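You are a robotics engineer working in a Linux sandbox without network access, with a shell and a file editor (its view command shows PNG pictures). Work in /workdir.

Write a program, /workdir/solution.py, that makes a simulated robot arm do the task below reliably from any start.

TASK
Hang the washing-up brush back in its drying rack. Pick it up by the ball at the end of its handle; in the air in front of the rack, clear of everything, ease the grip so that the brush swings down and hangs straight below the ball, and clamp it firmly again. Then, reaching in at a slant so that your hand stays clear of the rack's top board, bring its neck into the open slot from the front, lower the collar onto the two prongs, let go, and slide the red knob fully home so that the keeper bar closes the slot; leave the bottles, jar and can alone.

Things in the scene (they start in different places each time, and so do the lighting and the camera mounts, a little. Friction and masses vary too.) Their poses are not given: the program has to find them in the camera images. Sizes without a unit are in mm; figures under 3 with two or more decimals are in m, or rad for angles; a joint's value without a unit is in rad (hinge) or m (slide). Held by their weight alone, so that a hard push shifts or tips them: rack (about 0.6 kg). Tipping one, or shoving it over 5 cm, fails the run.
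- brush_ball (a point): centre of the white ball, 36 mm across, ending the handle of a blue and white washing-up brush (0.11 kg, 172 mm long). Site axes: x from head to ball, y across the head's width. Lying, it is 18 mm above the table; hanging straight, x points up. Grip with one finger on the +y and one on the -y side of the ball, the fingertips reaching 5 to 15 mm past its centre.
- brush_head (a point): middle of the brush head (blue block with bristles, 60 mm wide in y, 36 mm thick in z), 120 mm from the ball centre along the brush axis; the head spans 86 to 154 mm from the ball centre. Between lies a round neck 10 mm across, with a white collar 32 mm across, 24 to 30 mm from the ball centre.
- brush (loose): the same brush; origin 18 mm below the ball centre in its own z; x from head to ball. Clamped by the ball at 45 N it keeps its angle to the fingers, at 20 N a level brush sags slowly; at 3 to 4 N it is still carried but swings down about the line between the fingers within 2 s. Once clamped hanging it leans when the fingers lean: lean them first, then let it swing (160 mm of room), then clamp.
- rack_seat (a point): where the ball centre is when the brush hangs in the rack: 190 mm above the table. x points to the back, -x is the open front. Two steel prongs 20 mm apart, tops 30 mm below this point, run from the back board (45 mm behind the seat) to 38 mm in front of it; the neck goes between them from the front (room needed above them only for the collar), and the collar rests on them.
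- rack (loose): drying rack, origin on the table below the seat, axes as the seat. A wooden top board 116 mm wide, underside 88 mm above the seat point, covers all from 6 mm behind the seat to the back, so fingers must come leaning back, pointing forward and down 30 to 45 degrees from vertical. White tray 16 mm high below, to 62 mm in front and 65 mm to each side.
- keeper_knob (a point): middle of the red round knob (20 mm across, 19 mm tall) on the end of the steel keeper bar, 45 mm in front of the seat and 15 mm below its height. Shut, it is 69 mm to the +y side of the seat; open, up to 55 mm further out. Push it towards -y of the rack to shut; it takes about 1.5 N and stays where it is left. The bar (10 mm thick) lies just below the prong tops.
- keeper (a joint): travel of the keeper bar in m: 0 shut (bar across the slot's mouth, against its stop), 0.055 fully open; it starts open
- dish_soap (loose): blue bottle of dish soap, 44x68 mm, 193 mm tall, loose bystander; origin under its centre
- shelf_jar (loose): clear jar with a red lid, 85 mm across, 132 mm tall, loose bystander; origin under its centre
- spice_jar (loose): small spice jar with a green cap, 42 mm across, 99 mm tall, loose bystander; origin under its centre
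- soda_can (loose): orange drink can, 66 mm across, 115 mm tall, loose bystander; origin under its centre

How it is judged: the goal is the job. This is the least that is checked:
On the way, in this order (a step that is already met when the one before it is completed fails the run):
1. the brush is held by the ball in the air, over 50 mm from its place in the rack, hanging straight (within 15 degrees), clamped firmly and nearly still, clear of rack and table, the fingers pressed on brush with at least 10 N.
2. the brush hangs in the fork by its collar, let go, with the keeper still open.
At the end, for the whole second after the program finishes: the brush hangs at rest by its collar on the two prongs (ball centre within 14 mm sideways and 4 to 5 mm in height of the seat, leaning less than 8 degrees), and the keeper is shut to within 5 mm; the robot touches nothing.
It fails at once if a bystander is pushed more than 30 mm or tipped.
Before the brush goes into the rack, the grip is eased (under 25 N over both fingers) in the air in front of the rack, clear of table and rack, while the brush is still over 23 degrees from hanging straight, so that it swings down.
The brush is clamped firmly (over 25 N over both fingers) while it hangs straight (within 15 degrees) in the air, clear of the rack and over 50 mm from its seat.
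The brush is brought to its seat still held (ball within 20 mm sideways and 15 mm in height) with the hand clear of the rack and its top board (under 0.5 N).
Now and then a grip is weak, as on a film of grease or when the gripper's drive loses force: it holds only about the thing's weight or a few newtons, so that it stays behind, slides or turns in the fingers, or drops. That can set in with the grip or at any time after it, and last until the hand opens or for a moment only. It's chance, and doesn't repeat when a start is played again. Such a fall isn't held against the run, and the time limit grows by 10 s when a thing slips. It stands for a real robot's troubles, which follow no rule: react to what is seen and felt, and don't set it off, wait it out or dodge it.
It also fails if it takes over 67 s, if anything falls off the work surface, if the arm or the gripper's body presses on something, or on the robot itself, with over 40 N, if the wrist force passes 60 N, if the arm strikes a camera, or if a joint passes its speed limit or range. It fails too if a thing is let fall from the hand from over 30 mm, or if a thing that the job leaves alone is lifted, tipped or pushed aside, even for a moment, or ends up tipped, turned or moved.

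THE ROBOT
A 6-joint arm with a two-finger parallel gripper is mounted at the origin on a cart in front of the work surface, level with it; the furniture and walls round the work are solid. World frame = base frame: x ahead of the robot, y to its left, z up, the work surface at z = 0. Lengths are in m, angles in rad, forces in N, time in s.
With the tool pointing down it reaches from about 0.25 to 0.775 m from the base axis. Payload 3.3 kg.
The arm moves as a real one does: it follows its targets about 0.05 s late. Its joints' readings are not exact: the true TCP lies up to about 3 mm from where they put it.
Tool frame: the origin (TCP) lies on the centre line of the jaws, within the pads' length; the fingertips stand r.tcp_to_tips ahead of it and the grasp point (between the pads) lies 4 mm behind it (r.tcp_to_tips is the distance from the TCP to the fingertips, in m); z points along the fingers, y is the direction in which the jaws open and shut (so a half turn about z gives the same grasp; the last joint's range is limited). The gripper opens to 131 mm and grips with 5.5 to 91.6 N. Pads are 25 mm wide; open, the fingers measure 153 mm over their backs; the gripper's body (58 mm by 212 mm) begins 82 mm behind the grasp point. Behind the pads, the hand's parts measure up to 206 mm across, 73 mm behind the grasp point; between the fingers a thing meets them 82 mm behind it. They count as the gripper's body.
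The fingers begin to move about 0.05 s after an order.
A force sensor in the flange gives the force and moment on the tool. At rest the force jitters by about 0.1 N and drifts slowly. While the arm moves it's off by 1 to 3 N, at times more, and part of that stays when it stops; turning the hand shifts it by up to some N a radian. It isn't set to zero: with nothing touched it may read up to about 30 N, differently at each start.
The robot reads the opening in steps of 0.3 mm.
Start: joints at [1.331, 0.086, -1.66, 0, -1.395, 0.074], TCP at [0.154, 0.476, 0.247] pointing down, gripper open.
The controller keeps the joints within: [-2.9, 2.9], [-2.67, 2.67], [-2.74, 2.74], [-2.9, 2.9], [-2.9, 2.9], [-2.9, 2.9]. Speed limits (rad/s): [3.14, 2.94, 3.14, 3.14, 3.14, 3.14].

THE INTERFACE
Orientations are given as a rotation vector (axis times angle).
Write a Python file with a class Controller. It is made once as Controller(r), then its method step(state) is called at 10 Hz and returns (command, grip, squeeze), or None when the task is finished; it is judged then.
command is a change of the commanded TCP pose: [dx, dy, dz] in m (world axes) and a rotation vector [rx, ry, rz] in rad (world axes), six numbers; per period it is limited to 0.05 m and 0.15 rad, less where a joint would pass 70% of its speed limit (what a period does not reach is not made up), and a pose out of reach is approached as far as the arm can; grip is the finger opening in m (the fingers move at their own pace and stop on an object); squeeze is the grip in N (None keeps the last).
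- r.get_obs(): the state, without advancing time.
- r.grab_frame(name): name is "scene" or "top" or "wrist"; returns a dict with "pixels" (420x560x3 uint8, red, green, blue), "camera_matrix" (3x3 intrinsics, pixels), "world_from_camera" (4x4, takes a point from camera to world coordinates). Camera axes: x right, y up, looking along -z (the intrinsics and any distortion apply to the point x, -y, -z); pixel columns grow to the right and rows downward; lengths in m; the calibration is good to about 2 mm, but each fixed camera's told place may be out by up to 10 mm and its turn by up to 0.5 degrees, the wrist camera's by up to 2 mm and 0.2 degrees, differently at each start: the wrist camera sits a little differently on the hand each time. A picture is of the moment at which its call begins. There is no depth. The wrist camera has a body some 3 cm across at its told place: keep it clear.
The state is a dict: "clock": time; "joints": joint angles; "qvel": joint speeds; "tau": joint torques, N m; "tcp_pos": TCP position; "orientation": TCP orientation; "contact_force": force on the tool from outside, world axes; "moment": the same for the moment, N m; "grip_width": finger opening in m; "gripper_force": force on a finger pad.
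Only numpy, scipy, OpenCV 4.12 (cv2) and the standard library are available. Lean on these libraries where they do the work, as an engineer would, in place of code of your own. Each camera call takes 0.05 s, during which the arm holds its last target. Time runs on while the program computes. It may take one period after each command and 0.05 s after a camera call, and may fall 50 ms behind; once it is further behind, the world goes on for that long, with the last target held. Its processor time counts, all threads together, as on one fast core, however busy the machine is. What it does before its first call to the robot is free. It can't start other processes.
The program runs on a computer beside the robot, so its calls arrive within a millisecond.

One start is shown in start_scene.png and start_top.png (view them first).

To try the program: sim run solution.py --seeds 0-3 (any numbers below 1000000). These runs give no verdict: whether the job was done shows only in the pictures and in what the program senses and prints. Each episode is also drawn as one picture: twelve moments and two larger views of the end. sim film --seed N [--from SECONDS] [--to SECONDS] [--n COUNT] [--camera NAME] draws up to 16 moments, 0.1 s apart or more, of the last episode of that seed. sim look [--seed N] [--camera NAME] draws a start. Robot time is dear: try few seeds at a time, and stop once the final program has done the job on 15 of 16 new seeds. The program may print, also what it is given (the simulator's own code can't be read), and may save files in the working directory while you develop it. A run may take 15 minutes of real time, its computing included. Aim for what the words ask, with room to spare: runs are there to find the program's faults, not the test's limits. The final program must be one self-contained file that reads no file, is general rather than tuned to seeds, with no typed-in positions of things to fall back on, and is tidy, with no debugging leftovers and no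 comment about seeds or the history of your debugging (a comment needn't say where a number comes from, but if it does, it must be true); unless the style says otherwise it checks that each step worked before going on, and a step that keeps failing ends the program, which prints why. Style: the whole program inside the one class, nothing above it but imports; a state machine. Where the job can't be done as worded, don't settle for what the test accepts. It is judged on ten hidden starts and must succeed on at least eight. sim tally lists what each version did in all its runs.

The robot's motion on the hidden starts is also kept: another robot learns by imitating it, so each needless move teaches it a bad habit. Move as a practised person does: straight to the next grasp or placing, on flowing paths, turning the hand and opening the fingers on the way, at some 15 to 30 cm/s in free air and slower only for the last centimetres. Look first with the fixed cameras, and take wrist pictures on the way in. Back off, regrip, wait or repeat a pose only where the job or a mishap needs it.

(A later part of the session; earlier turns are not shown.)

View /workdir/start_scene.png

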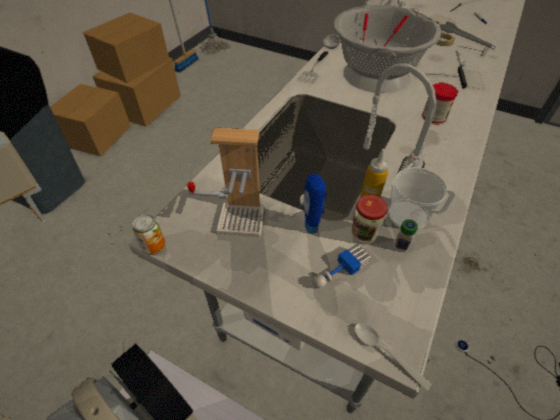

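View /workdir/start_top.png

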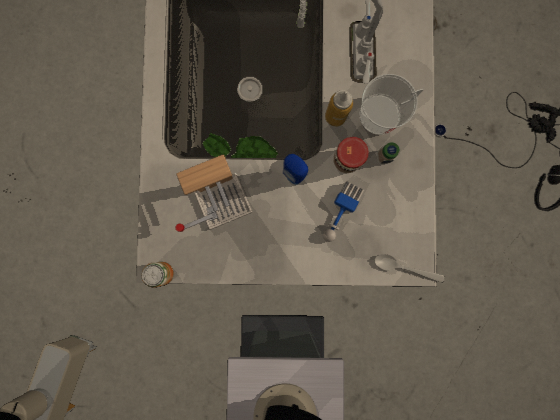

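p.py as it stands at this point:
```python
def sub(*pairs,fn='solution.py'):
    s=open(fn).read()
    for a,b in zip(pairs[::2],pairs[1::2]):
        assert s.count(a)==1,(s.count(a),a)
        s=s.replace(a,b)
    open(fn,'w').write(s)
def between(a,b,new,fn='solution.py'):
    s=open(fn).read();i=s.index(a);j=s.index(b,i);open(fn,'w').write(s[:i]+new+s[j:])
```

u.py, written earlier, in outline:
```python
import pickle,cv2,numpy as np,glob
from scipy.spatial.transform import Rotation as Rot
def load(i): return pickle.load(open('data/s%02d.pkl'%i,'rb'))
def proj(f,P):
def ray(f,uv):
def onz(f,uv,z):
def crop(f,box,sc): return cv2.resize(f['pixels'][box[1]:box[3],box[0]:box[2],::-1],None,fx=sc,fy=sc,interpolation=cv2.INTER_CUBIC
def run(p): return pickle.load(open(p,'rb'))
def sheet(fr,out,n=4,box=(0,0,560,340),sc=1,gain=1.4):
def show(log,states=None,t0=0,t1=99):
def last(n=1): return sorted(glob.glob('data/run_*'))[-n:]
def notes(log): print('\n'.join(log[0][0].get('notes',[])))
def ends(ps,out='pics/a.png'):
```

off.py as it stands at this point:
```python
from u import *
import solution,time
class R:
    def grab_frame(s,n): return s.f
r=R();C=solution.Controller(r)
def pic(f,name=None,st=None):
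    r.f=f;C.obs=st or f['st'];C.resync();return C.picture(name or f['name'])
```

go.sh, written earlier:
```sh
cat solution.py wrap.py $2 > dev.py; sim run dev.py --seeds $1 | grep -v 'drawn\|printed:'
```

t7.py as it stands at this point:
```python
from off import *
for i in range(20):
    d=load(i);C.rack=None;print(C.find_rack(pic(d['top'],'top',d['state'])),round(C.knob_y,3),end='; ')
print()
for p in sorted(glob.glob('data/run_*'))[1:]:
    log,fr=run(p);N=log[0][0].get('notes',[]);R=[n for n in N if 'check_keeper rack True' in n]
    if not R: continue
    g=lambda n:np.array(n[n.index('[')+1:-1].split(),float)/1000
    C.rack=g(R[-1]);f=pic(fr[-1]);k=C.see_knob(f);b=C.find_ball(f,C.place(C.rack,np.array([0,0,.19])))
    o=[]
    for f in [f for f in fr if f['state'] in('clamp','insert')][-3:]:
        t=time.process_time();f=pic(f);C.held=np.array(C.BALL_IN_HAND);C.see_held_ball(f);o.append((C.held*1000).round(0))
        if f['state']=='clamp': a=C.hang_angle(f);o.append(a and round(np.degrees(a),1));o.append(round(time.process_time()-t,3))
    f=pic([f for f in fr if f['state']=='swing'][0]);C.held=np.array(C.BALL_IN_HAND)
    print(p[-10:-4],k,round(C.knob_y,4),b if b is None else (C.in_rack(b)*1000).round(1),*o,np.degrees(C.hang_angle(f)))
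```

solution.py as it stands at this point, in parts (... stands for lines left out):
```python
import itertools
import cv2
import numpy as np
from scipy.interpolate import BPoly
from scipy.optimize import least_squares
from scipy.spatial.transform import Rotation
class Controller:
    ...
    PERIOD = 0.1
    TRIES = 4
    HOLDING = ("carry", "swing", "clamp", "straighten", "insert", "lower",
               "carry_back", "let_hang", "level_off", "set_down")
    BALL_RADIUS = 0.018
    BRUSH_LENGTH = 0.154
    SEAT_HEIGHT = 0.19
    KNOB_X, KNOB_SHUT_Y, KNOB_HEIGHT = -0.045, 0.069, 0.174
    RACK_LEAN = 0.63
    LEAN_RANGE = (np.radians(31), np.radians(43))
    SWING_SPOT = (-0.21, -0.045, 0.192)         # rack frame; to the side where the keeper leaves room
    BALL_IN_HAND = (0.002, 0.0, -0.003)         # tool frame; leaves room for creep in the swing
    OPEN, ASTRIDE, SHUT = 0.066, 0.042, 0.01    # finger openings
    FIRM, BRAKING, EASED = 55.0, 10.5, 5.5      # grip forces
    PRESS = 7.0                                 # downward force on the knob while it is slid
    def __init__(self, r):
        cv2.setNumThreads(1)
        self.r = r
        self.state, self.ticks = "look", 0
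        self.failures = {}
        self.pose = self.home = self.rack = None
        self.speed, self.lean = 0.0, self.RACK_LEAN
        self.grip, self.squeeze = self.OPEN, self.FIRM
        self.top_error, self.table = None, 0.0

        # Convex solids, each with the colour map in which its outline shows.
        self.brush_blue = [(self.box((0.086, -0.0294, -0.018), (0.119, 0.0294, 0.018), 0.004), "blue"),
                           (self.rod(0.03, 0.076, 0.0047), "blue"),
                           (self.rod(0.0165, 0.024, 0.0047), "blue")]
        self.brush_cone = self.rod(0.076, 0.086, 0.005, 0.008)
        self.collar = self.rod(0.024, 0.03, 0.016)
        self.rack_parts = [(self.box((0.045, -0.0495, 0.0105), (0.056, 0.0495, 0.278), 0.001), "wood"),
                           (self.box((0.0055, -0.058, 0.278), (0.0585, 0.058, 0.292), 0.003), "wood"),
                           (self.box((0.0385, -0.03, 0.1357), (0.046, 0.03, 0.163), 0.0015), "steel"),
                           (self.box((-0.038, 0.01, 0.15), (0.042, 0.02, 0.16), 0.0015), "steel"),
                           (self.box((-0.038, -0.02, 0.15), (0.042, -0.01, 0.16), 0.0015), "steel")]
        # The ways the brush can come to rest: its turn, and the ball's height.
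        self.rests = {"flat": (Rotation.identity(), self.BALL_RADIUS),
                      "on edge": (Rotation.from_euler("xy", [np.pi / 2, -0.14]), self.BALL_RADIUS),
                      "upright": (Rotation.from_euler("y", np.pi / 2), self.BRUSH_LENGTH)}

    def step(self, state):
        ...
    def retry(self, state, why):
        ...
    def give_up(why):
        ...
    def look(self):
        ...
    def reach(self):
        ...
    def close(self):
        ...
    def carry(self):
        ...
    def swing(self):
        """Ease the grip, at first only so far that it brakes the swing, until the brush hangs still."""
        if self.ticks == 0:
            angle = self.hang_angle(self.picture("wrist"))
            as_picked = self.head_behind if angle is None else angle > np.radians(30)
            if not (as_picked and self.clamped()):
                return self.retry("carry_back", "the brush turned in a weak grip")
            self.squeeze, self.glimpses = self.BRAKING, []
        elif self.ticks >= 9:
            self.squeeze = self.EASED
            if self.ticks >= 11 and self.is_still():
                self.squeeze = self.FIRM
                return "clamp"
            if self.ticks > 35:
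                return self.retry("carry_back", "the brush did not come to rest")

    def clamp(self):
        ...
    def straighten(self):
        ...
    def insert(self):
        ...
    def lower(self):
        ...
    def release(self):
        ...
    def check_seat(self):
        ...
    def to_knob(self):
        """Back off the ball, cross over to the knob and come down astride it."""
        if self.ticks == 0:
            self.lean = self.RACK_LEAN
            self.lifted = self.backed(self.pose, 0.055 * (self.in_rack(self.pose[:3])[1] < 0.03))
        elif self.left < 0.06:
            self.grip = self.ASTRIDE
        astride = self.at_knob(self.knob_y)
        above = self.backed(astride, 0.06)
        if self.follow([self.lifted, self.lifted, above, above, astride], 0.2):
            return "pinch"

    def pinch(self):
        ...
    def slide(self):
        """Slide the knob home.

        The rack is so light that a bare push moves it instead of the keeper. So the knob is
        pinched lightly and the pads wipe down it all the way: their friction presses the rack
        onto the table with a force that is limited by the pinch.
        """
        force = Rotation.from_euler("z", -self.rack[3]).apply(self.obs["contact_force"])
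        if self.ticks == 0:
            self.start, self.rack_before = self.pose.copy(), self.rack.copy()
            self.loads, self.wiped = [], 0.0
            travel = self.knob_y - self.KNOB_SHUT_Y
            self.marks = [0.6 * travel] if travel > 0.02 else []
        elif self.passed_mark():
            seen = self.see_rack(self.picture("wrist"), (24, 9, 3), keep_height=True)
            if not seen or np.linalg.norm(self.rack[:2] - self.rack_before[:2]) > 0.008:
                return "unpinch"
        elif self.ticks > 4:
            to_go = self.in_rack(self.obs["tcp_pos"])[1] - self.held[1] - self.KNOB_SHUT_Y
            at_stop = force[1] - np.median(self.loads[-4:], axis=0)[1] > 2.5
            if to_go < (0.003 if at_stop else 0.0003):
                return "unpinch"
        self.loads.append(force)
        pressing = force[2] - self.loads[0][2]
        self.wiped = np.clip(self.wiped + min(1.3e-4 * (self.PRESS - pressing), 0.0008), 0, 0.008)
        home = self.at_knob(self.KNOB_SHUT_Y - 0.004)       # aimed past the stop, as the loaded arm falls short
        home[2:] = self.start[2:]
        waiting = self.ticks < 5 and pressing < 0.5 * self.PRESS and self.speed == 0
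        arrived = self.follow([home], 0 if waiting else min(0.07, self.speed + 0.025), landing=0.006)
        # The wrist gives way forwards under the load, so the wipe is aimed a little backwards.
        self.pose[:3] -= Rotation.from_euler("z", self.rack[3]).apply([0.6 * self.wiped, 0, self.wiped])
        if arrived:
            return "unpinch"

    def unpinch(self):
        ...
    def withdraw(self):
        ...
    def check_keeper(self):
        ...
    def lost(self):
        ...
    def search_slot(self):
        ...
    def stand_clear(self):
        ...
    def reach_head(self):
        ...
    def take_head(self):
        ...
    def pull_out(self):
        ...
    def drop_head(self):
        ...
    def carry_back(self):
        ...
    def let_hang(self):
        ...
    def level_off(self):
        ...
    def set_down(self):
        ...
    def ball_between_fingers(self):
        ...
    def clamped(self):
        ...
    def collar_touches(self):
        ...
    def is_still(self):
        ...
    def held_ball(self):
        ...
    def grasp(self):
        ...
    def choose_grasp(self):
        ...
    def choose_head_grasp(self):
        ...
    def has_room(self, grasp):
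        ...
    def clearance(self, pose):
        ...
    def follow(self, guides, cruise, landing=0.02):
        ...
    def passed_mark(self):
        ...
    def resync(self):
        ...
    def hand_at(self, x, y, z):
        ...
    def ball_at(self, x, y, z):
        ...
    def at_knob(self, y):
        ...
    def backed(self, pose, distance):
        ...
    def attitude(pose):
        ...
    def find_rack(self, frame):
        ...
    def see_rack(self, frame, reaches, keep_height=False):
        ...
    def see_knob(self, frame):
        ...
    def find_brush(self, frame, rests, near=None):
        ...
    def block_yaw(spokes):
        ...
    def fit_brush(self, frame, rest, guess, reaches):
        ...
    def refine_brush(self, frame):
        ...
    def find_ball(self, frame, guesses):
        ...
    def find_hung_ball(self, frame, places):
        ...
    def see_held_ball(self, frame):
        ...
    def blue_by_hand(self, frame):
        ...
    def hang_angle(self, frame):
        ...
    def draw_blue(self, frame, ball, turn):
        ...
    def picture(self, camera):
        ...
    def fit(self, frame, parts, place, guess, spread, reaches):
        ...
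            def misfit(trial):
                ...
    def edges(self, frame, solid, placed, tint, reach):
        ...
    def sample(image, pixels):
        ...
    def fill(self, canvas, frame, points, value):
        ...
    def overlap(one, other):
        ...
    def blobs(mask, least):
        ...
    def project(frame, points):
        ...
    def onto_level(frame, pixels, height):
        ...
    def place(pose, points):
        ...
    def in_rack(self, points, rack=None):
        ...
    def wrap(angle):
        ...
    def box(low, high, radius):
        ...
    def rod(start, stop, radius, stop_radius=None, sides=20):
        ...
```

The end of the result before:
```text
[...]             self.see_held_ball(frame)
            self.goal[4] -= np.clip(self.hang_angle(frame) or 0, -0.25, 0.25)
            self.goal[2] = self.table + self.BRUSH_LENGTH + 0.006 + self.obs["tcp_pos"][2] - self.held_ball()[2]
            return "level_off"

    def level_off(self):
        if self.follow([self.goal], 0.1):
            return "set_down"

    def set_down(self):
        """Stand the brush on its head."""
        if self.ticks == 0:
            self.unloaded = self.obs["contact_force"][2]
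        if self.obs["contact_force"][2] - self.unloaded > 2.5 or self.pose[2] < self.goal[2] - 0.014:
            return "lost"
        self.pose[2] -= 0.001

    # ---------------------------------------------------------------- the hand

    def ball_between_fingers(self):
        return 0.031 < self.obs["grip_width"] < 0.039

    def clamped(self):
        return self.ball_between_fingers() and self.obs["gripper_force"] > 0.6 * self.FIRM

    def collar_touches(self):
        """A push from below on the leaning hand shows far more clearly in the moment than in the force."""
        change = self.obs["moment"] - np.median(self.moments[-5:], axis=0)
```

```bash
cd /workdir; python3 - <<'E'
from p import *
sub('''            as_picked = self.head_behind if angle is None else angle > np.radians(30)
''','''            if self.head_behind:
                as_picked = angle is None or angle < np.radians(-25)
            else:
                as_picked = angle is not None and angle > np.radians(30)
''','''            self.lifted = self.backed(self.pose, 0.055 * (self.in_rack(self.pose[:3])[1] < 0.03))
''','''            at_ball = self.in_rack(self.pose[:3])[1] < 0.03
            self.lifted = self.backed(self.pose, 0.055 if at_ball else 0)
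''','''            if to_go < (0.003 if at_stop else 0.0003):
                return "unpinch"
''','''            pressed = self.ticks < 7 or max(load[2] for load in self.loads[-3:]) - self.loads[0][2] > 1.5
            if to_go < (0.003 if at_stop else 0.0003) or not pressed:
                return "unpinch"
''','''        self.speed, self.lean = 0.0, self.RACK_LEAN
''','''        self.speed, self.lean = 0.0, self.RACK_LEAN
        self.held = np.array(self.BALL_IN_HAND)
''')
E
sh go.sh 26-29; python3 - <<'E'
from u import *
summ(last(4))
for p in last(4):
    log,fr=run(p);N=log[0][0]['notes'];R=[n for n in N if 'insert rack' in n];print(R)
    rack=np.array(R[-1][R[-1].index('[')+1:-1].split(),float)/1000;Rz=Rot.from_euler('z',-rack[3])
    print([tuple(int(v) for v in (Rz.apply(l[0]['tcp_pos']-rack[:3])*1000).round()) for l in log if l[1]=='insert'])
E
sim film --seed 27 --from 5.5 --to 11.5 --n 16 --camera top
```

```text
seed 26: ran (18.75 s)
  peaks (forces smoothed over 0.04 s; joint_speed as a share of its limit): {'wrist_N': 10.33, 'joint_speed': 0.35}
    The brush hangs in the rack and the keeper is shut.
    data/run_8476727482.pkl look@0.0 reach@0.1 close@4.0 carry@4.3 swing@6.0 clamp@7.7 straighten@8.1 clamp@8.5 insert@8.9 lower@11.2 release@11.9 check_seat@12.2 to_knob@12.4 pinch@14.1 slide@14.4 unpinch@16.2 withdraw@16.6 check_keeper@17.2 maxcpu 0.082
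seed 27: ran (18.3 s)
  peaks (forces smoothed over 0.04 s; joint_speed as a share of its limit): {'wrist_N': 10.69, 'joint_speed': 0.26}
    The brush hangs in the rack and the keeper is shut.
    data/run_8463818004.pkl look@0.0 reach@0.1 close@4.3 carry@4.8 swing@6.8 clamp@8.3 insert@8.8 lower@11.0 release@11.6 check_seat@11.9 to_knob@12.1 pinch@13.8 slide@14.1 unpinch@15.8 withdraw@16.2 check_keeper@16.8 maxcpu 0.086
seed 28: ran (17.4 s)
  peaks (forces smoothed over 0.04 s; joint_speed as a share of its limit): {'wrist_N': 11.8, 'joint_speed': 0.27}
    The brush hangs in the rack and the keeper is shut.
    data/run_8463853214.pkl look@0.0 reach@0.1 close@3.9 carry@4.2 swing@6.0 clamp@7.7 insert@8.1 lower@10.3 release@10.9 check_seat@11.2 to_knob@11.3 pinch@13.1 slide@13.3 unpinch@14.9 withdraw@15.3 check_keeper@15.9 maxcpu 0.125
seed 29: ran (18.1 s)
  peaks (forces smoothed over 0.04 s; joint_speed as a share of its limit): {'wrist_N': 11.84, 'joint_speed': 0.35}
    The brush hangs in the rack and the keeper is shut.
    WEAK 10.8/insert/13.2 10.9/insert/11.8 2
    data/run_8481369316.pkl look@0.0 reach@0.1 close@4.2 carry@4.5 swing@6.7 clamp@8.6 insert@9.0 lower@11.2 release@11.6 check_seat@11.9 to_knob@12.1 pinch@13.8 slide@14.1 unpinch@15.6 withdraw@16.0 check_keeper@16.6 maxcpu 0.117
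4 run
data/run_8463818004.pkl
   ang ['110', '6']
   held ['[ 2.  0. -3.]', '[-1.8  0.8  0.4]', '[ 2.  0. -3.]', '[-1.8  0.8  0.4]']
   11.90 check_seat rack True [616.9 135.1   2.8 411.9]
   11.90 check_seat ball True [  1.3   0.2 188.8]
   16.80 check_keeper rack True [619.4 133.1   2.8 415.8]
   16.80 check_keeper knob True [69.5  1.4]
   16.80 check_keeper ball True [  1.3  -0.5 188.6]
   press [ 0. -1. -2.  0.  9. 10. 12. 10.  2.  2.  3.  5.  8.  7.  7.  7.  7.]
   q5max -0.47 vmax 0.83 in insert
data/run_8463853214.pkl
   ang ['120', '6']
   held ['[ 2.  0. -3.]', '[-2.  -1.3  0.3]', '[ 2.  0. -3.]', '[-2.  -1.3  0.3]']
   11.20 check_seat rack True [624.5 200.3   3.1 323.8]
   11.20 check_seat ball True [  2.1   0.4 189.9]
   15.90 check_keeper rack True [626.5 199.8   3.1 315.6]
   15.90 check_keeper knob True [69.7 -2.9]
   15.90 check_keeper ball True [  1.8   0.4 189.8]
   press [ 0. -2. -3. -0.  9. 10. 10.  9.  7.  9. 12. 11. 12. 11. 10.]
   q5max -0.48 vmax 0.85 in to_knob
data/run_8476727482.pkl
   ang ['120', '-12', '-2']
   held ['[ 2.  0. -3.]', '[-2.3 -1.6  0.3]', '[-2.3 -1.6  0.3]', '[-0.2 -0.7 -5.8]']
   12.25 check_seat rack True [604.6 126.6   2.5 525.4]
   12.25 check_seat ball True [  0.9   0.7 189.9]
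   17.25 check_keeper rack True [606.8 126.    2.5 534.7]
   17.25 check_keeper knob True [69.7 -3.7]
   17.25 check_keeper ball True [  2.1   0.5 189.8]
   press [ 0. -1. -2.  1.  9. 10.  7.  4.  6.  6.  8.  9.  8.  7.  7.  6.  6.  7.]
   q5max -0.50 vmax 1.10 in carry
data/run_8481369316.pkl
   ang ['120', '3']
   held ['[ 2.  0. -3.]', '[-1.9 -0.4 -3. ]', '[ 2.  0. -3.]', '[-1.9 -0.4 -3. ]']
   11.90 check_seat rack True [582.3 156.6   3.5 396.5]
   11.90 check_seat ball True [  3.6   0.  189.5]
   16.60 check_keeper rack True [584.  155.9   3.5 398.5]
   16.60 check_keeper knob True [69.5 -2.1]
   16.60 check_keeper ball True [  4.4  -1.  187. ]
   press [ 0. -2. -3.  1.  9. 10. 13. 12. 11.  5.  3.  3.  4.  5.  6.]
   q5max -0.49 vmax 1.10 in carry
['9.30 insert rack True [617.2 135.    3.7 405.6]', '9.75 insert rack True [617.3 135.2   3.5 407.5]']
[(-209, -45, 185), (-208, -42, 185), (-205, -37, 185), (-196, -30, 188), (-183, -22, 192), (-169, -15, 194), (-155, -9, 196), (-139, -7, 200), (-123, -4, 202), (-107, -2, 202), (-92, -1, 203), (-76, 0, 204), (-59, 1, 204), (-44, 1, 204), (-32, 1, 203), (-22, 1, 203), (-14, 1, 203), (-8, 1, 202), (-3, 1, 201), (0, 1, 199), (1, 1, 197)]
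['8.60 insert rack True [624.9 200.8   4.  319.5]', '9.05 insert rack True [625.5 201.    3.1 318.6]']
[(-210, -48, 186), (-209, -47, 186), (-204, -42, 188), (-195, -35, 192), (-181, -27, 195), (-167, -20, 197), (-153, -15, 198), (-138, -11, 203), (-121, -8, 205), (-106, -6, 205), (-91, -4, 205), (-75, -3, 206), (-58, -2, 206), (-43, -1, 206), (-31, 0, 205), (-21, 0, 205), (-13, 0, 204), (-8, -1, 203), (-4, -1, 201), (-1, -1, 200), (1, -1, 197)]
['9.45 insert rack True [605.5 127.8   4.5 522.4]', '9.90 insert rack True [606.3 128.    3.6 522.7]']
[(-209, -48, 189), (-208, -45, 189), (-202, -41, 192), (-192, -33, 194), (-180, -23, 194), (-165, -16, 196), (-151, -11, 199), (-136, -9, 205), (-120, -6, 209), (-104, -4, 210), (-88, -3, 209), (-72, -2, 207), (-55, -1, 205), (-40, -1, 204), (-28, -1, 204), (-18, -1, 203), (-10, -1, 203), (-5, -1, 202), (0, -1, 200), (2, -2, 198), (4, -2, 196)]
['9.50 insert rack True [583.8 158.7   3.3 388. ]', '9.95 insert rack True [584.6 158.4   3.5 389.1]']
[(-210, -54, 185), (-209, -52, 185), (-206, -47, 184), (-197, -40, 187), (-183, -32, 190), (-169, -26, 192), (-154, -19, 193), (-139, -13, 197), (-123, -8, 199), (-107, -6, 199), (-91, -4, 199), (-75, -3, 201), (-58, -3, 201), (-43, -2, 201), (-31, -2, 200), (-21, -2, 200), (-12, -1, 200), (-6, -1, 200), (-1, -1, 199), (2, 0, 197), (3, 0, 195)]
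picture: /workdir/pics/part_1_27.png
```

View /workdir/pics/part_1_27.png

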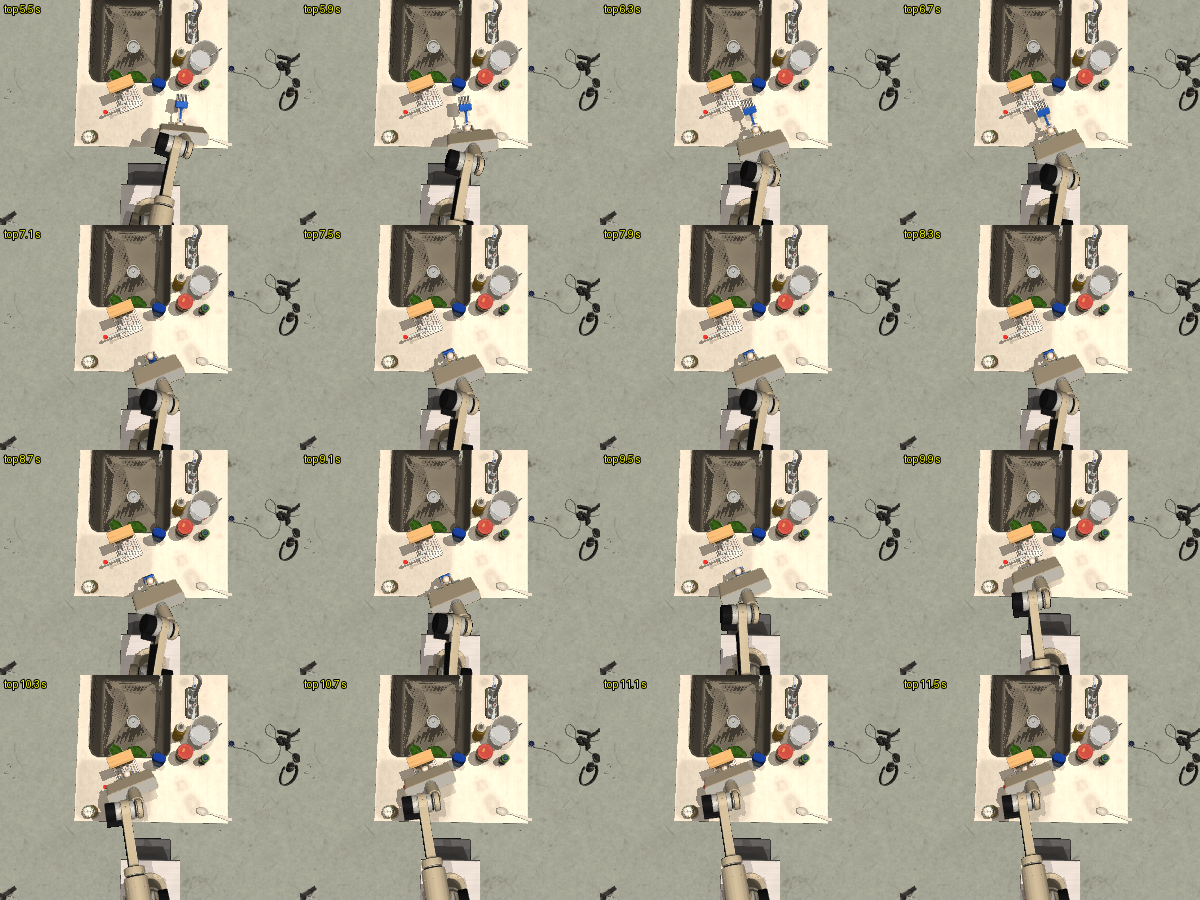

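```bash
cd /workdir; python3 - <<'E'
from off import *
worst=[]
for p in sorted(glob.glob('data/run_*')):
    log,fr=run(p);a=fr[0];b=[f for f in fr if f['name']=='top'][-1]
    A,B=(pic(f) for f in (a,b));o=[]
    for m in (lambda f:f['is_blue'],lambda f:f['red']>.2,lambda f:(f['rgb'][...,1]>1.35*f['rgb'][...,0])&(f['rgb'][...,1]>1.35*f['rgb'][...,2])):
        ca=[x.mean(0) for x in C.blobs(m(A),60)];cb=np.array([x.mean(0) for x in C.blobs(m(B),60)])
        for c in ca:
            w=C.onto_level(A,c[None],.13)[0]
            if .63<w[0]<.74 and -.3<w[1]<.03: o.append(np.linalg.norm(cb-c,axis=1).min()*2.5)
    worst.append(round(max(o),1))
print(worst)
E
sed -n '445,$p' solution.py; awk 'length>120{print FILENAME": "FNR" "length}' solution.py
```

```text
[np.float64(0.2), np.float64(0.2), np.float64(0.2), np.float64(0.3), np.float64(0.4), np.float64(0.2), np.float64(0.2), np.float64(0.1), np.float64(0.1), np.float64(0.1), np.float64(0.6), np.float64(0.2), np.float64(0.5), np.float64(0.2), np.float64(1.3), np.float64(0.1), np.float64(0.1), np.float64(0.2), np.float64(0.1), np.float64(0.3), np.float64(0.2), np.float64(0.1), np.float64(1.4), np.float64(0.2), np.float64(0.5), np.float64(0.3), np.float64(0.9), np.float64(0.1), np.float64(0.5), np.float64(0.9), np.float64(1.6), np.float64(0.2), np.float64(0.2), np.float64(0.5)]
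        """A push from below on the leaning hand shows far more clearly in the moment than in the force."""
        change = self.obs["moment"] - np.median(self.moments[-5:], axis=0)
        return Rotation.from_euler("z", -self.rack[3]).apply(change)[1] < -0.17

    def is_still(self):
        """Take one more picture; true when the brush by the hand looks the same in the last three."""
        self.glimpses.append(self.blue_by_hand(self.picture("wrist"))[0])
        recent = self.glimpses[-3:]
        return len(recent) == 3 and all(np.count_nonzero(glimpse ^ recent[0]) < 300 for glimpse in recent)

    def held_ball(self):
        return self.obs["tcp_pos"] + Rotation.from_rotvec(self.obs["orientation"]).apply(self.held)

    def grasp(self):
        pose = np.r_[self.brush[:3], self.brush[3] + self.grasp_turn, self.grasp_lean]
        pose[:3] -= self.attitude(pose).apply(self.BALL_IN_HAND)
        if self.rest in ("flat", "on edge") and self.grasp_lean > 0.3:
            pose = self.backed(pose, 0.003)     # keeps the corners of the leaning fingertips off the table
        return pose

    def choose_grasp(self):
        """Choose the hand's turn and lean: jaws across the brush, and the hand clear of the rack."""
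        bearing = np.arctan2(self.brush[1], self.brush[0])
        self.brush[3] = bearing + self.wrap(self.brush[3] - bearing)
        off = self.brush[3] - bearing
        for turn in sorted((0.0, -np.pi * np.sign(off)), key=lambda t: abs(off + t)):
            if abs(off + turn) > 2.2:
                continue
            self.head_behind = turn != 0 and self.rest != "upright"
            # An upright brush is taken with upright fingers, so that it has a way to swing once they lean.
            for lean in (-0.1,) if self.rest == "upright" else (0.45,) if self.head_behind else (0.2, 0.45):
                self.grasp_turn, self.grasp_lean = turn, lean
                if self.has_room(self.grasp()):
                    return True
        return False

    def choose_head_grasp(self):
        """Choose a grasp across the head of a brush that lies with its ball towards the rack."""
        yaw = self.rack[3] + self.wrap(self.brush[3] + np.pi - self.rack[3])
        head = self.place(self.brush, np.array([0.104, 0, 0.003]))
        for lean in (0.2, 0.35, 0.5):
            self.goal = np.r_[head, yaw, lean]
            if self.rest != "upright" and abs(yaw - self.rack[3]) < 1.2 and self.has_room(self.goal):
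                return True
        return False

    def has_room(self, grasp):
        return min(self.clearance(self.backed(grasp, back)) for back in (0, 0.04, 0.08)) > 0.01

    def clearance(self, pose):
        """Least distance from the gripper's body and the wrist camera to the rack."""
        body = list(itertools.product((-0.029, 0.029), np.linspace(-0.106, 0.106, 12), (-0.077, -0.12, -0.16)))
        camera = list(itertools.product((0.064, 0.094), (0.002, 0.032), (-0.162, -0.192)))
        points = self.in_rack(pose[:3] + self.attitude(pose).apply(body + camera))
        blocks = [((0.006, -0.065, 0.0), (0.06, 0.065, 0.29)), ((-0.056, -0.03, 0.14), (0.006, 0.136, 0.185))]
        return min(np.linalg.norm(points - np.clip(points, low, high), axis=1).min() for low, high in blocks)

    # ---------------------------------------------------------------- motion

    def follow(self, guides, cruise, landing=0.02):
        """Move one period along the Bezier curve from the state's first pose through the guides.

        The guides may change on the way; changes are blended in. True on arrival.
        """
        if self.ticks == 0:
            self.route, self.along = np.vstack([self.pose, guides]), 0.0
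        self.route[1:] += 0.6 * (guides - self.route[1:])
        curve = BPoly(self.route[:, None], [0, 1])
        knots = np.linspace(0, 1, 200)
        run = np.r_[0, np.cumsum(np.linalg.norm(np.diff(curve(knots), axis=0) * [1, 1, 1, 0.25, 0.25], axis=1))]
        gone = np.interp(self.along, knots, run)
        self.speed = min(self.speed + 0.5 * self.PERIOD, cruise, landing + 2.2 * (run[-1] - gone))
        gone += self.speed * self.PERIOD
        self.along, self.left = np.interp(gone, run, knots), run[-1] - gone
        self.pose, self.travelling = curve(self.along), True
        return self.left <= 0

    def passed_mark(self):
        """True once for each of the marks, which are distances from the end of the route."""
        if self.marks and self.left < self.marks[0]:
            self.marks.pop(0)
            return True
        return False

    def resync(self):
        """With the arm at rest, count further moves from its measured pose."""
        _, pitch, yaw = Rotation.from_rotvec(self.obs["orientation"]).as_euler("xyz")
        self.pose = np.r_[self.obs["tcp_pos"], yaw, -pitch]
        self.last = self.pose.copy()

    def hand_at(self, x, y, z):
        """The leaning hand pose that has the TCP at a point of the rack frame."""
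        return np.r_[self.place(self.rack, np.array([x, y, z])), self.rack[3], self.lean]

    def ball_at(self, x, y, z):
        """The leaning hand pose that has the held ball at a point of the rack frame."""
        pose = self.hand_at(x, y, z)
        pose[:3] -= self.attitude(pose).apply(self.held)
        return pose

    def at_knob(self, y):
        """The hand pose astride the knob; the held ball has shown where the camera sees the jaws' middle."""
        return self.hand_at(self.KNOB_X + 0.002, y + self.held[1], self.KNOB_HEIGHT + 0.011)

    def backed(self, pose, distance):
        return pose - np.r_[self.attitude(pose).apply([0, 0, distance]), 0, 0]

    @staticmethod
    def attitude(pose):
        return Rotation.from_euler("xyz", [np.pi, -pose[4], pose[3]])

    # ---------------------------------------------------------------- seeing the rack

    def find_rack(self, frame):
        """Locate the rack roughly by its top board, with the knob telling front from back."""
        knobs = [self.onto_level(frame, blob, self.KNOB_HEIGHT + 0.008).mean(0)
                 for blob in self.blobs(frame["red"] > 0.2, 15)]
        boards = []
        for level in (0.14, 0.18, 0.22, 0.27):
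            mask = ((frame["wood"] > level) & (frame["rgb"][..., 0] > 0.9)).astype(np.uint8)
            for blob in self.blobs(cv2.morphologyEx(mask, cv2.MORPH_OPEN, np.ones((3, 3))), 500):
                centre, size, angle = cv2.minAreaRect(self.onto_level(frame, blob, 0.29)[:, :2].astype(np.float32))
                misfit = abs(min(size) - 0.053) + abs(max(size) - 0.115)
                boards.append((misfit, centre, np.radians(angle + 90 * (size[0] > size[1]))))
        for misfit, centre, angle in sorted(boards):
            for yaw, knob in itertools.product((self.wrap(angle), self.wrap(angle + np.pi)), knobs):
                rack = np.r_[self.place(np.r_[centre, 0, yaw], np.array([-0.032, 0, 0])), yaw]
                x, y, _ = self.in_rack(knob, rack)
                if misfit < 0.025 and abs(x - self.KNOB_X) < 0.02 and 0.055 < y < 0.14:
                    self.rack, self.knob_y = rack, y
                    return True
        return False

    def see_rack(self, frame, reaches, keep_height=False):
        """Refine the rack's pose from the outlines of its boards, plate and prongs."""
        spread = [0.005, 0.005, 1e-5 if keep_height else 0.001, 0.01]
        rack, share = self.fit(frame, self.rack_parts, self.place, self.rack, spread, reaches)
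        if share > 0.3:
            self.rack = rack
        return share > 0.3

    def see_knob(self, frame):
        for blob in self.blobs(frame["red"] > 0.2, 500):
            x, y, _ = self.in_rack(self.onto_level(frame, blob.mean(0)[None], self.rack[2] + self.KNOB_HEIGHT)[0])
            if abs(x - self.KNOB_X) < 0.008 and 0.055 < y < 0.14 and blob[:, 0].min() > 0:
                self.knob_y = y
                return True
        return False

    # ---------------------------------------------------------------- seeing the brush

    def find_brush(self, frame, rests, near=None):
        """The pose and way of resting that best explain a blue patch, or None."""
        best, best_match = None, 0.72
        for blob, rest in itertools.product(self.blobs(frame["is_blue"], 80), rests):
            height = self.table + self.rests[rest][1]
            points = self.onto_level(frame, blob, 0.06 if rest == "upright" else 0.025)
            middle = points.mean(0)
            spokes = points - middle
            way = -spokes[np.argmax(np.linalg.norm(spokes, axis=1))]
            if np.linalg.norm(way) > 0.11 or (near is not None and np.linalg.norm(middle[:2] - near[:2]) > 0.14):
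                continue
            if rest == "upright":
                guess = np.r_[middle[:2], height, self.block_yaw(spokes)]
            else:
                guess = np.r_[(middle - 0.093 * way / np.linalg.norm(way))[:2], height, np.arctan2(way[1], way[0])]
            pose, match = self.fit_brush(frame, rest, guess, (10, 4, 2))
            if match > best_match:
                best, best_match = (pose, rest), match
        return best

    @staticmethod
    def block_yaw(spokes):
        _, size, angle = cv2.minAreaRect(spokes[:, :2].astype(np.float32))
        return np.radians(angle + 90 * (size[0] > size[1]))

    def fit_brush(self, frame, rest, guess, reaches):
        """Fit the brush's pose; also gives a match from 0 to 1 of its outline and its blue area."""
        turn = self.rests[rest][0]
        parts = [(turn.apply(solid), tint) for solid, tint in self.brush_blue[:1 if rest == "upright" else 3]]
        pose, share = self.fit(frame, parts, self.place, guess, [0.02, 0.02, 0.0007, 0.3], reaches)
        expected = self.draw_blue(frame, pose[:3], Rotation.from_euler("z", pose[3]) * turn)
        x, y, w, h = cv2.boundingRect(expected.astype(np.uint8))
        window = np.s_[max(y - h // 3, 0):y + h + h // 3, max(x - w // 3, 0):x + w + w // 3]
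        return pose, np.sqrt(share * self.overlap(expected[window], frame["is_blue"][window]))

    def refine_brush(self, frame):
        """Correct the brush's pose from a wrist picture taken on the way in."""
        pose, match = self.fit_brush(frame, self.rest, self.brush, (10, 4, 2)) if self.seen_by == "wrist" else (None, 0)
        if match < 0.75:
            found = self.find_brush(frame, [self.rest], near=self.brush)
            pose = found[0] if found else None
        if pose is None or self.head_behind or self.rest == "upright":
            start = self.brush if pose is None else pose
            ball = self.find_ball(frame, [start[:3]])
            pose = pose if ball is None else np.r_[ball, start[3]]
        if pose is None:
            return
        if self.top_error is None:
            # The top camera's error shows at the brush, and is much the same at the rack.
            self.top_error = (pose[:3] - self.brush[:3]) * [1, 1, 0] * (self.seen_by == "top")
            self.rack[:3] += self.top_error
            self.table = pose[2] - self.BALL_RADIUS
            self.free_spot = pose[:2] + 0.03 * np.array([np.cos(pose[3]), np.sin(pose[3])])
        pose[3] = self.brush[3] + self.wrap(2 * (pose[3] - self.brush[3])) / 2
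        self.brush, self.seen_by = pose, "wrist"

    def find_ball(self, frame, guesses):
        """The ball's centre from its outline, searched for some 8 mm round each guess; or None."""
        eye = frame["world_from_camera"][:3, 3]
        shifts = np.mgrid[-16:17, -16:17].reshape(2, -1).T
        candidates = []
        for guess in guesses:
            depth = self.BALL_RADIUS ** 2 / np.linalg.norm(guess - eye)
            rim = self.rod(depth, depth, np.sqrt(self.BALL_RADIUS ** 2 - depth ** 2), sides=48)[:48]
            rim = Rotation.align_vectors([eye - guess], [[1, 0, 0]])[0].apply(rim)
            centre, ring = self.project(frame, guess[None]), self.project(frame, guess + rim)
            normals = (ring - centre) / np.linalg.norm(ring - centre, axis=1)[:, None]
            inner, outer = (self.sample(frame["rgb"], shifts[:, None] + ring + side * normals) for side in (-1, 1))
            contrast = np.sqrt(np.minimum(np.linalg.norm(outer - inner, axis=2), 0.6)).sum(1)
            candidates.append((contrast.max(), self.onto_level(frame, centre + shifts[contrast.argmax()], guess[2])[0], rim))
        _, guess, rim = max(candidates, key=lambda candidate: candidate[0])
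        ball, share = self.fit(frame, [(rim, "rgb")], np.add, guess, [0.005, 0.005, 0.001], (2, 2))
        return ball if share > 0.35 else None

    def find_hung_ball(self, frame, places):
        """The ball of a brush that hangs on the prongs near one of the places along the slot; or None."""
        return self.find_ball(frame, self.place(self.rack, np.array([(x, 0, self.SEAT_HEIGHT) for x in places])))

    def see_held_ball(self, frame):
        """Update where the ball sits in the hand; it can only have crept downwards."""
        hand = Rotation.from_rotvec(self.obs["orientation"])
        picked = self.obs["tcp_pos"] + hand.apply(self.BALL_IN_HAND)
        ball = self.find_ball(frame, picked - np.outer(np.arange(-0.001, 0.012, 0.003), [0, 0, 1]))
        if ball is not None:
            held = hand.inv().apply(ball - self.obs["tcp_pos"])
            if abs(held[1]) < 0.004 and np.linalg.norm(held) < 0.012:
                self.held = held

    def blue_by_hand(self, frame):
        """The blue pixels in the band of a wrist picture in which a held brush swings, and that band."""
        columns = np.arange(frame["clear"].shape[1])
        band = abs(columns - self.project(frame, self.obs["tcp_pos"][None])[0, 0] - 10) < 70
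        return frame["is_blue"] & band, band

    def hang_angle(self, frame):
        """How far the held brush is swung forward from plumb; None when the hand hides it."""
        seen, band = self.blue_by_hand(frame)
        if seen.sum() < 60:
            return None
        angles = np.radians(np.r_[-27:15:1.5, 16:40:4, 40:140:10])
        turns = Rotation.from_euler("yz", [(np.pi / 2 - angle, self.pose[3]) for angle in angles])
        matches = [self.overlap(self.draw_blue(frame, self.held_ball(), turn) & band, seen) for turn in turns]
        return angles[np.argmax(matches)] if max(matches) > 0.25 else None

    def draw_blue(self, frame, ball, turn):
        """The pixels in which the brush would look blue."""
        eye = frame["world_from_camera"][:3, 3]
        canvas = np.zeros(frame["clear"].shape, np.uint8)
        solids = [solid for solid, _ in self.brush_blue] + [self.brush_cone, self.collar]
        head_is_nearer = turn.apply([1, 0, 0]) @ (eye - ball) > 0.06
        for solid in solids[:-1]:
            self.fill(canvas, frame, ball + turn.apply(solid), 1)
        self.fill(canvas, frame, ball + turn.apply(self.collar), 0)
        if not head_is_nearer:
            pose = frame["world_from_camera"]
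            radius = frame["camera_matrix"][0, 0] * self.BALL_RADIUS / ((eye - ball) @ pose[:3, 2])
            cv2.circle(canvas, self.project(frame, ball[None])[0].round().astype(int), int(abs(radius) + 0.5), 0, -1)
        return canvas.view(bool) & frame["clear"]

    # ---------------------------------------------------------------- pictures and model fitting

    def picture(self, camera):
        """A frame with its colour maps and the mask of the pixels that the hand leaves clear."""
        frame = dict(self.r.grab_frame(camera))
        if camera == "top" and self.top_error is not None:
            frame["world_from_camera"] = frame["world_from_camera"].copy()
            frame["world_from_camera"][:3, 3] += self.top_error
        rgb = cv2.GaussianBlur(frame["pixels"].astype(np.float32), (0, 0), 0.7)
        rgb /= np.median(rgb[:320:8, ::8], axis=(0, 1)).mean()
        r, g, b = cv2.split(rgb)
        clear = np.ones(r.shape, np.uint8)
        if camera == "wrist":
            hand, half = Rotation.from_rotvec(self.obs["orientation"]), self.obs["grip_width"] / 2
            for low, high in (((-0.0125, half, -0.08), (0.0125, half + 0.011, 0.008)),
                              ((-0.0125, -half - 0.011, -0.08), (0.0125, -half, 0.008)),
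                              ((-0.029, -0.106, -0.12), (0.029, 0.106, -0.095))):
                self.fill(clear, frame, self.obs["tcp_pos"] + hand.apply(list(itertools.product(*zip(low, high)))), 0)
        clear = clear.view(bool)
        wood = np.clip((r - b) / (r + b + 0.1), 0, 0.45)
        frame.update(rgb=rgb, wood=wood, steel=-wood, blue=b - r, red=(r - g - abs(g - b)) / (r + g + 0.1), clear=clear,
                     is_blue=(b - r > 0.12 * (r + g + b + 0.1)) & clear)
        return frame

    def fit(self, frame, parts, place, guess, spread, reaches):
        """Adjust a pose until the parts' outlines lie on edges in the picture.

        Edges are searched for within each of the reaches (pixels) in turn; spread says how far the
        guess is trusted. Gives the pose and the share of the outline that found its edge.
        """
        pose = np.array(guess, float)
        for reach in reaches:
            found = [self.edges(frame, solid, place(pose, solid), tint, reach) for solid, tint in parts]
            points, normals, pixels = (np.vstack([part[i] for part in found]) for i in range(3))
            if len(points) < 10:
                return pose, 0.0

            def misfit(trial):
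                gaps = np.sum((self.project(frame, place(trial, points)) - pixels) * normals, axis=1)
                return np.r_[gaps, (trial - guess) / spread]

            result = least_squares(misfit, pose, loss="soft_l1" if reach > 5 else "cauchy", f_scale=0.7,
                                   x_scale=spread, max_nfev=8)
            pose = result.x
        return pose, np.sum(abs(result.fun[:len(points)]) < 1) / sum(part[3] for part in found)

    def edges(self, frame, solid, placed, tint, reach):
        """Search across a convex solid's outline for the steepest fall of its colour.

        Gives the model points that found an edge, the outward normals, the edge pixels and the
        number of points that lie in the picture.
        """
        corners = self.project(frame, placed)
        ring = cv2.convexHull(corners.astype(np.float32), returnPoints=False).ravel()
        ring = np.r_[ring, ring[0]]
        sides = np.diff(corners[ring], axis=0)
        length = np.linalg.norm(sides, axis=1) + 1e-9
        run = np.r_[0, np.cumsum(length)]
        at = np.linspace(0, run[-1], int(np.clip(run[-1] / 4, 12, 200)), endpoint=False)
        side = np.searchsorted(run, at, "right") - 1
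        first, second = ring[side], ring[side + 1]
        share = ((at - run[side]) / length[side])[:, None]
        points = solid[first] * (1 - share) + solid[second] * share
        pixels = self.project(frame, placed[first] * (1 - share) + placed[second] * share)
        normals = sides[side][:, ::-1] * [1, -1] / length[side, None]

        steps = np.arange(-reach - 2, reach + 3)
        profile = self.sample(frame[tint], pixels[:, None] + normals[:, None] * steps[:, None])
        fall = profile[:, :-2] - profile[:, 2:]
        if fall.ndim == 3:
            fall = np.linalg.norm(fall, axis=2)
        best = 1 + np.argmax(fall[:, 1:-1], axis=1)
        before, peak, after = (fall[np.arange(len(at)), best + i] for i in (-1, 0, 1))
        offset = steps[best + 1] + 0.5 * (after - before) / np.maximum(2 * peak - before - after, 1e-6)
        inside = np.all((pixels > 2) & (pixels < np.array(frame["clear"].shape[::-1]) - 3), axis=1)
        found = inside & (peak > 0.07) & (peak >= before) & (peak >= after)
        return points[found], normals[found], (pixels + normals * offset[:, None])[found], inside.sum()

    @staticmethod
    def sample(image, pixels):
        return cv2.remap(image, pixels.astype(np.float32), None, cv2.INTER_LINEAR, borderMode=cv2.BORDER_REPLICATE)

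    def fill(self, canvas, frame, points, value):
        outline = cv2.convexHull(np.clip(self.project(frame, points), -5000, 5000).astype(np.float32))
        cv2.fillConvexPoly(canvas, (outline * 16).round().astype(np.int32), value, shift=4)

    @staticmethod
    def overlap(one, other):
        return np.count_nonzero(one & other) / max(np.count_nonzero(one | other), 1)

    @staticmethod
    def blobs(mask, least):
        count, labels, stats, _ = cv2.connectedComponentsWithStats(mask.astype(np.uint8))
        return [cv2.findNonZero((labels == i).view(np.uint8))[:, 0]
                for i in range(1, count) if stats[i, cv2.CC_STAT_AREA] >= least]

    # ---------------------------------------------------------------- geometry

    @staticmethod
    def project(frame, points):
        pose, k = frame["world_from_camera"], frame["camera_matrix"]
        seen = (points - pose[:3, 3]) @ pose[:3, :3] * [1, -1, -1]
        return seen[:, :2] / seen[:, 2:] * k.diagonal()[:2] + k[:2, 2]

    @staticmethod
    def onto_level(frame, pixels, height):
        pose, k = frame["world_from_camera"], frame["camera_matrix"]
        rays = np.c_[(pixels - k[:2, 2]) / k.diagonal()[:2], np.ones(len(pixels))] * [1, -1, -1] @ pose[:3, :3].T
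        return pose[:3, 3] + rays * (height - pose[2, 3]) / rays[:, 2:]

    @staticmethod
    def place(pose, points):
        """World coordinates of points given in the frame of a thing's pose."""
        c, s = np.cos(pose[3]), np.sin(pose[3])
        return points @ np.array([[c, s, 0], [-s, c, 0], [0, 0, 1]]) + pose[:3]

    def in_rack(self, points, rack=None):
        rack = self.rack if rack is None else rack
        return self.place(np.r_[0, 0, 0, -rack[3]], points - rack[:3])

    @staticmethod
    def wrap(angle):
        return (angle + np.pi) % (2 * np.pi) - np.pi

    @staticmethod
    def box(low, high, radius):
        """Points whose convex hull is a box with rounded edges."""
        corners = np.array(list(itertools.product(*zip(np.add(low, radius), np.subtract(high, radius)))))
        ways = np.array([way for way in itertools.product((-1, 0, 1), repeat=3) if any(way)])
        return (corners[:, None] + radius * ways / np.linalg.norm(ways, axis=1)[:, None]).reshape(-1, 3)

    @staticmethod
    def rod(start, stop, radius, stop_radius=None, sides=20):
        """Points whose convex hull is a cylinder or cone along x."""
        round_it = np.linspace(0, 2 * np.pi, sides, endpoint=False)
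        return np.vstack([np.c_[np.full(sides, x), r * np.cos(round_it), r * np.sin(round_it)]
                          for x, r in ((start, radius), (stop, stop_radius or radius))])
solution.py: 665 125
```

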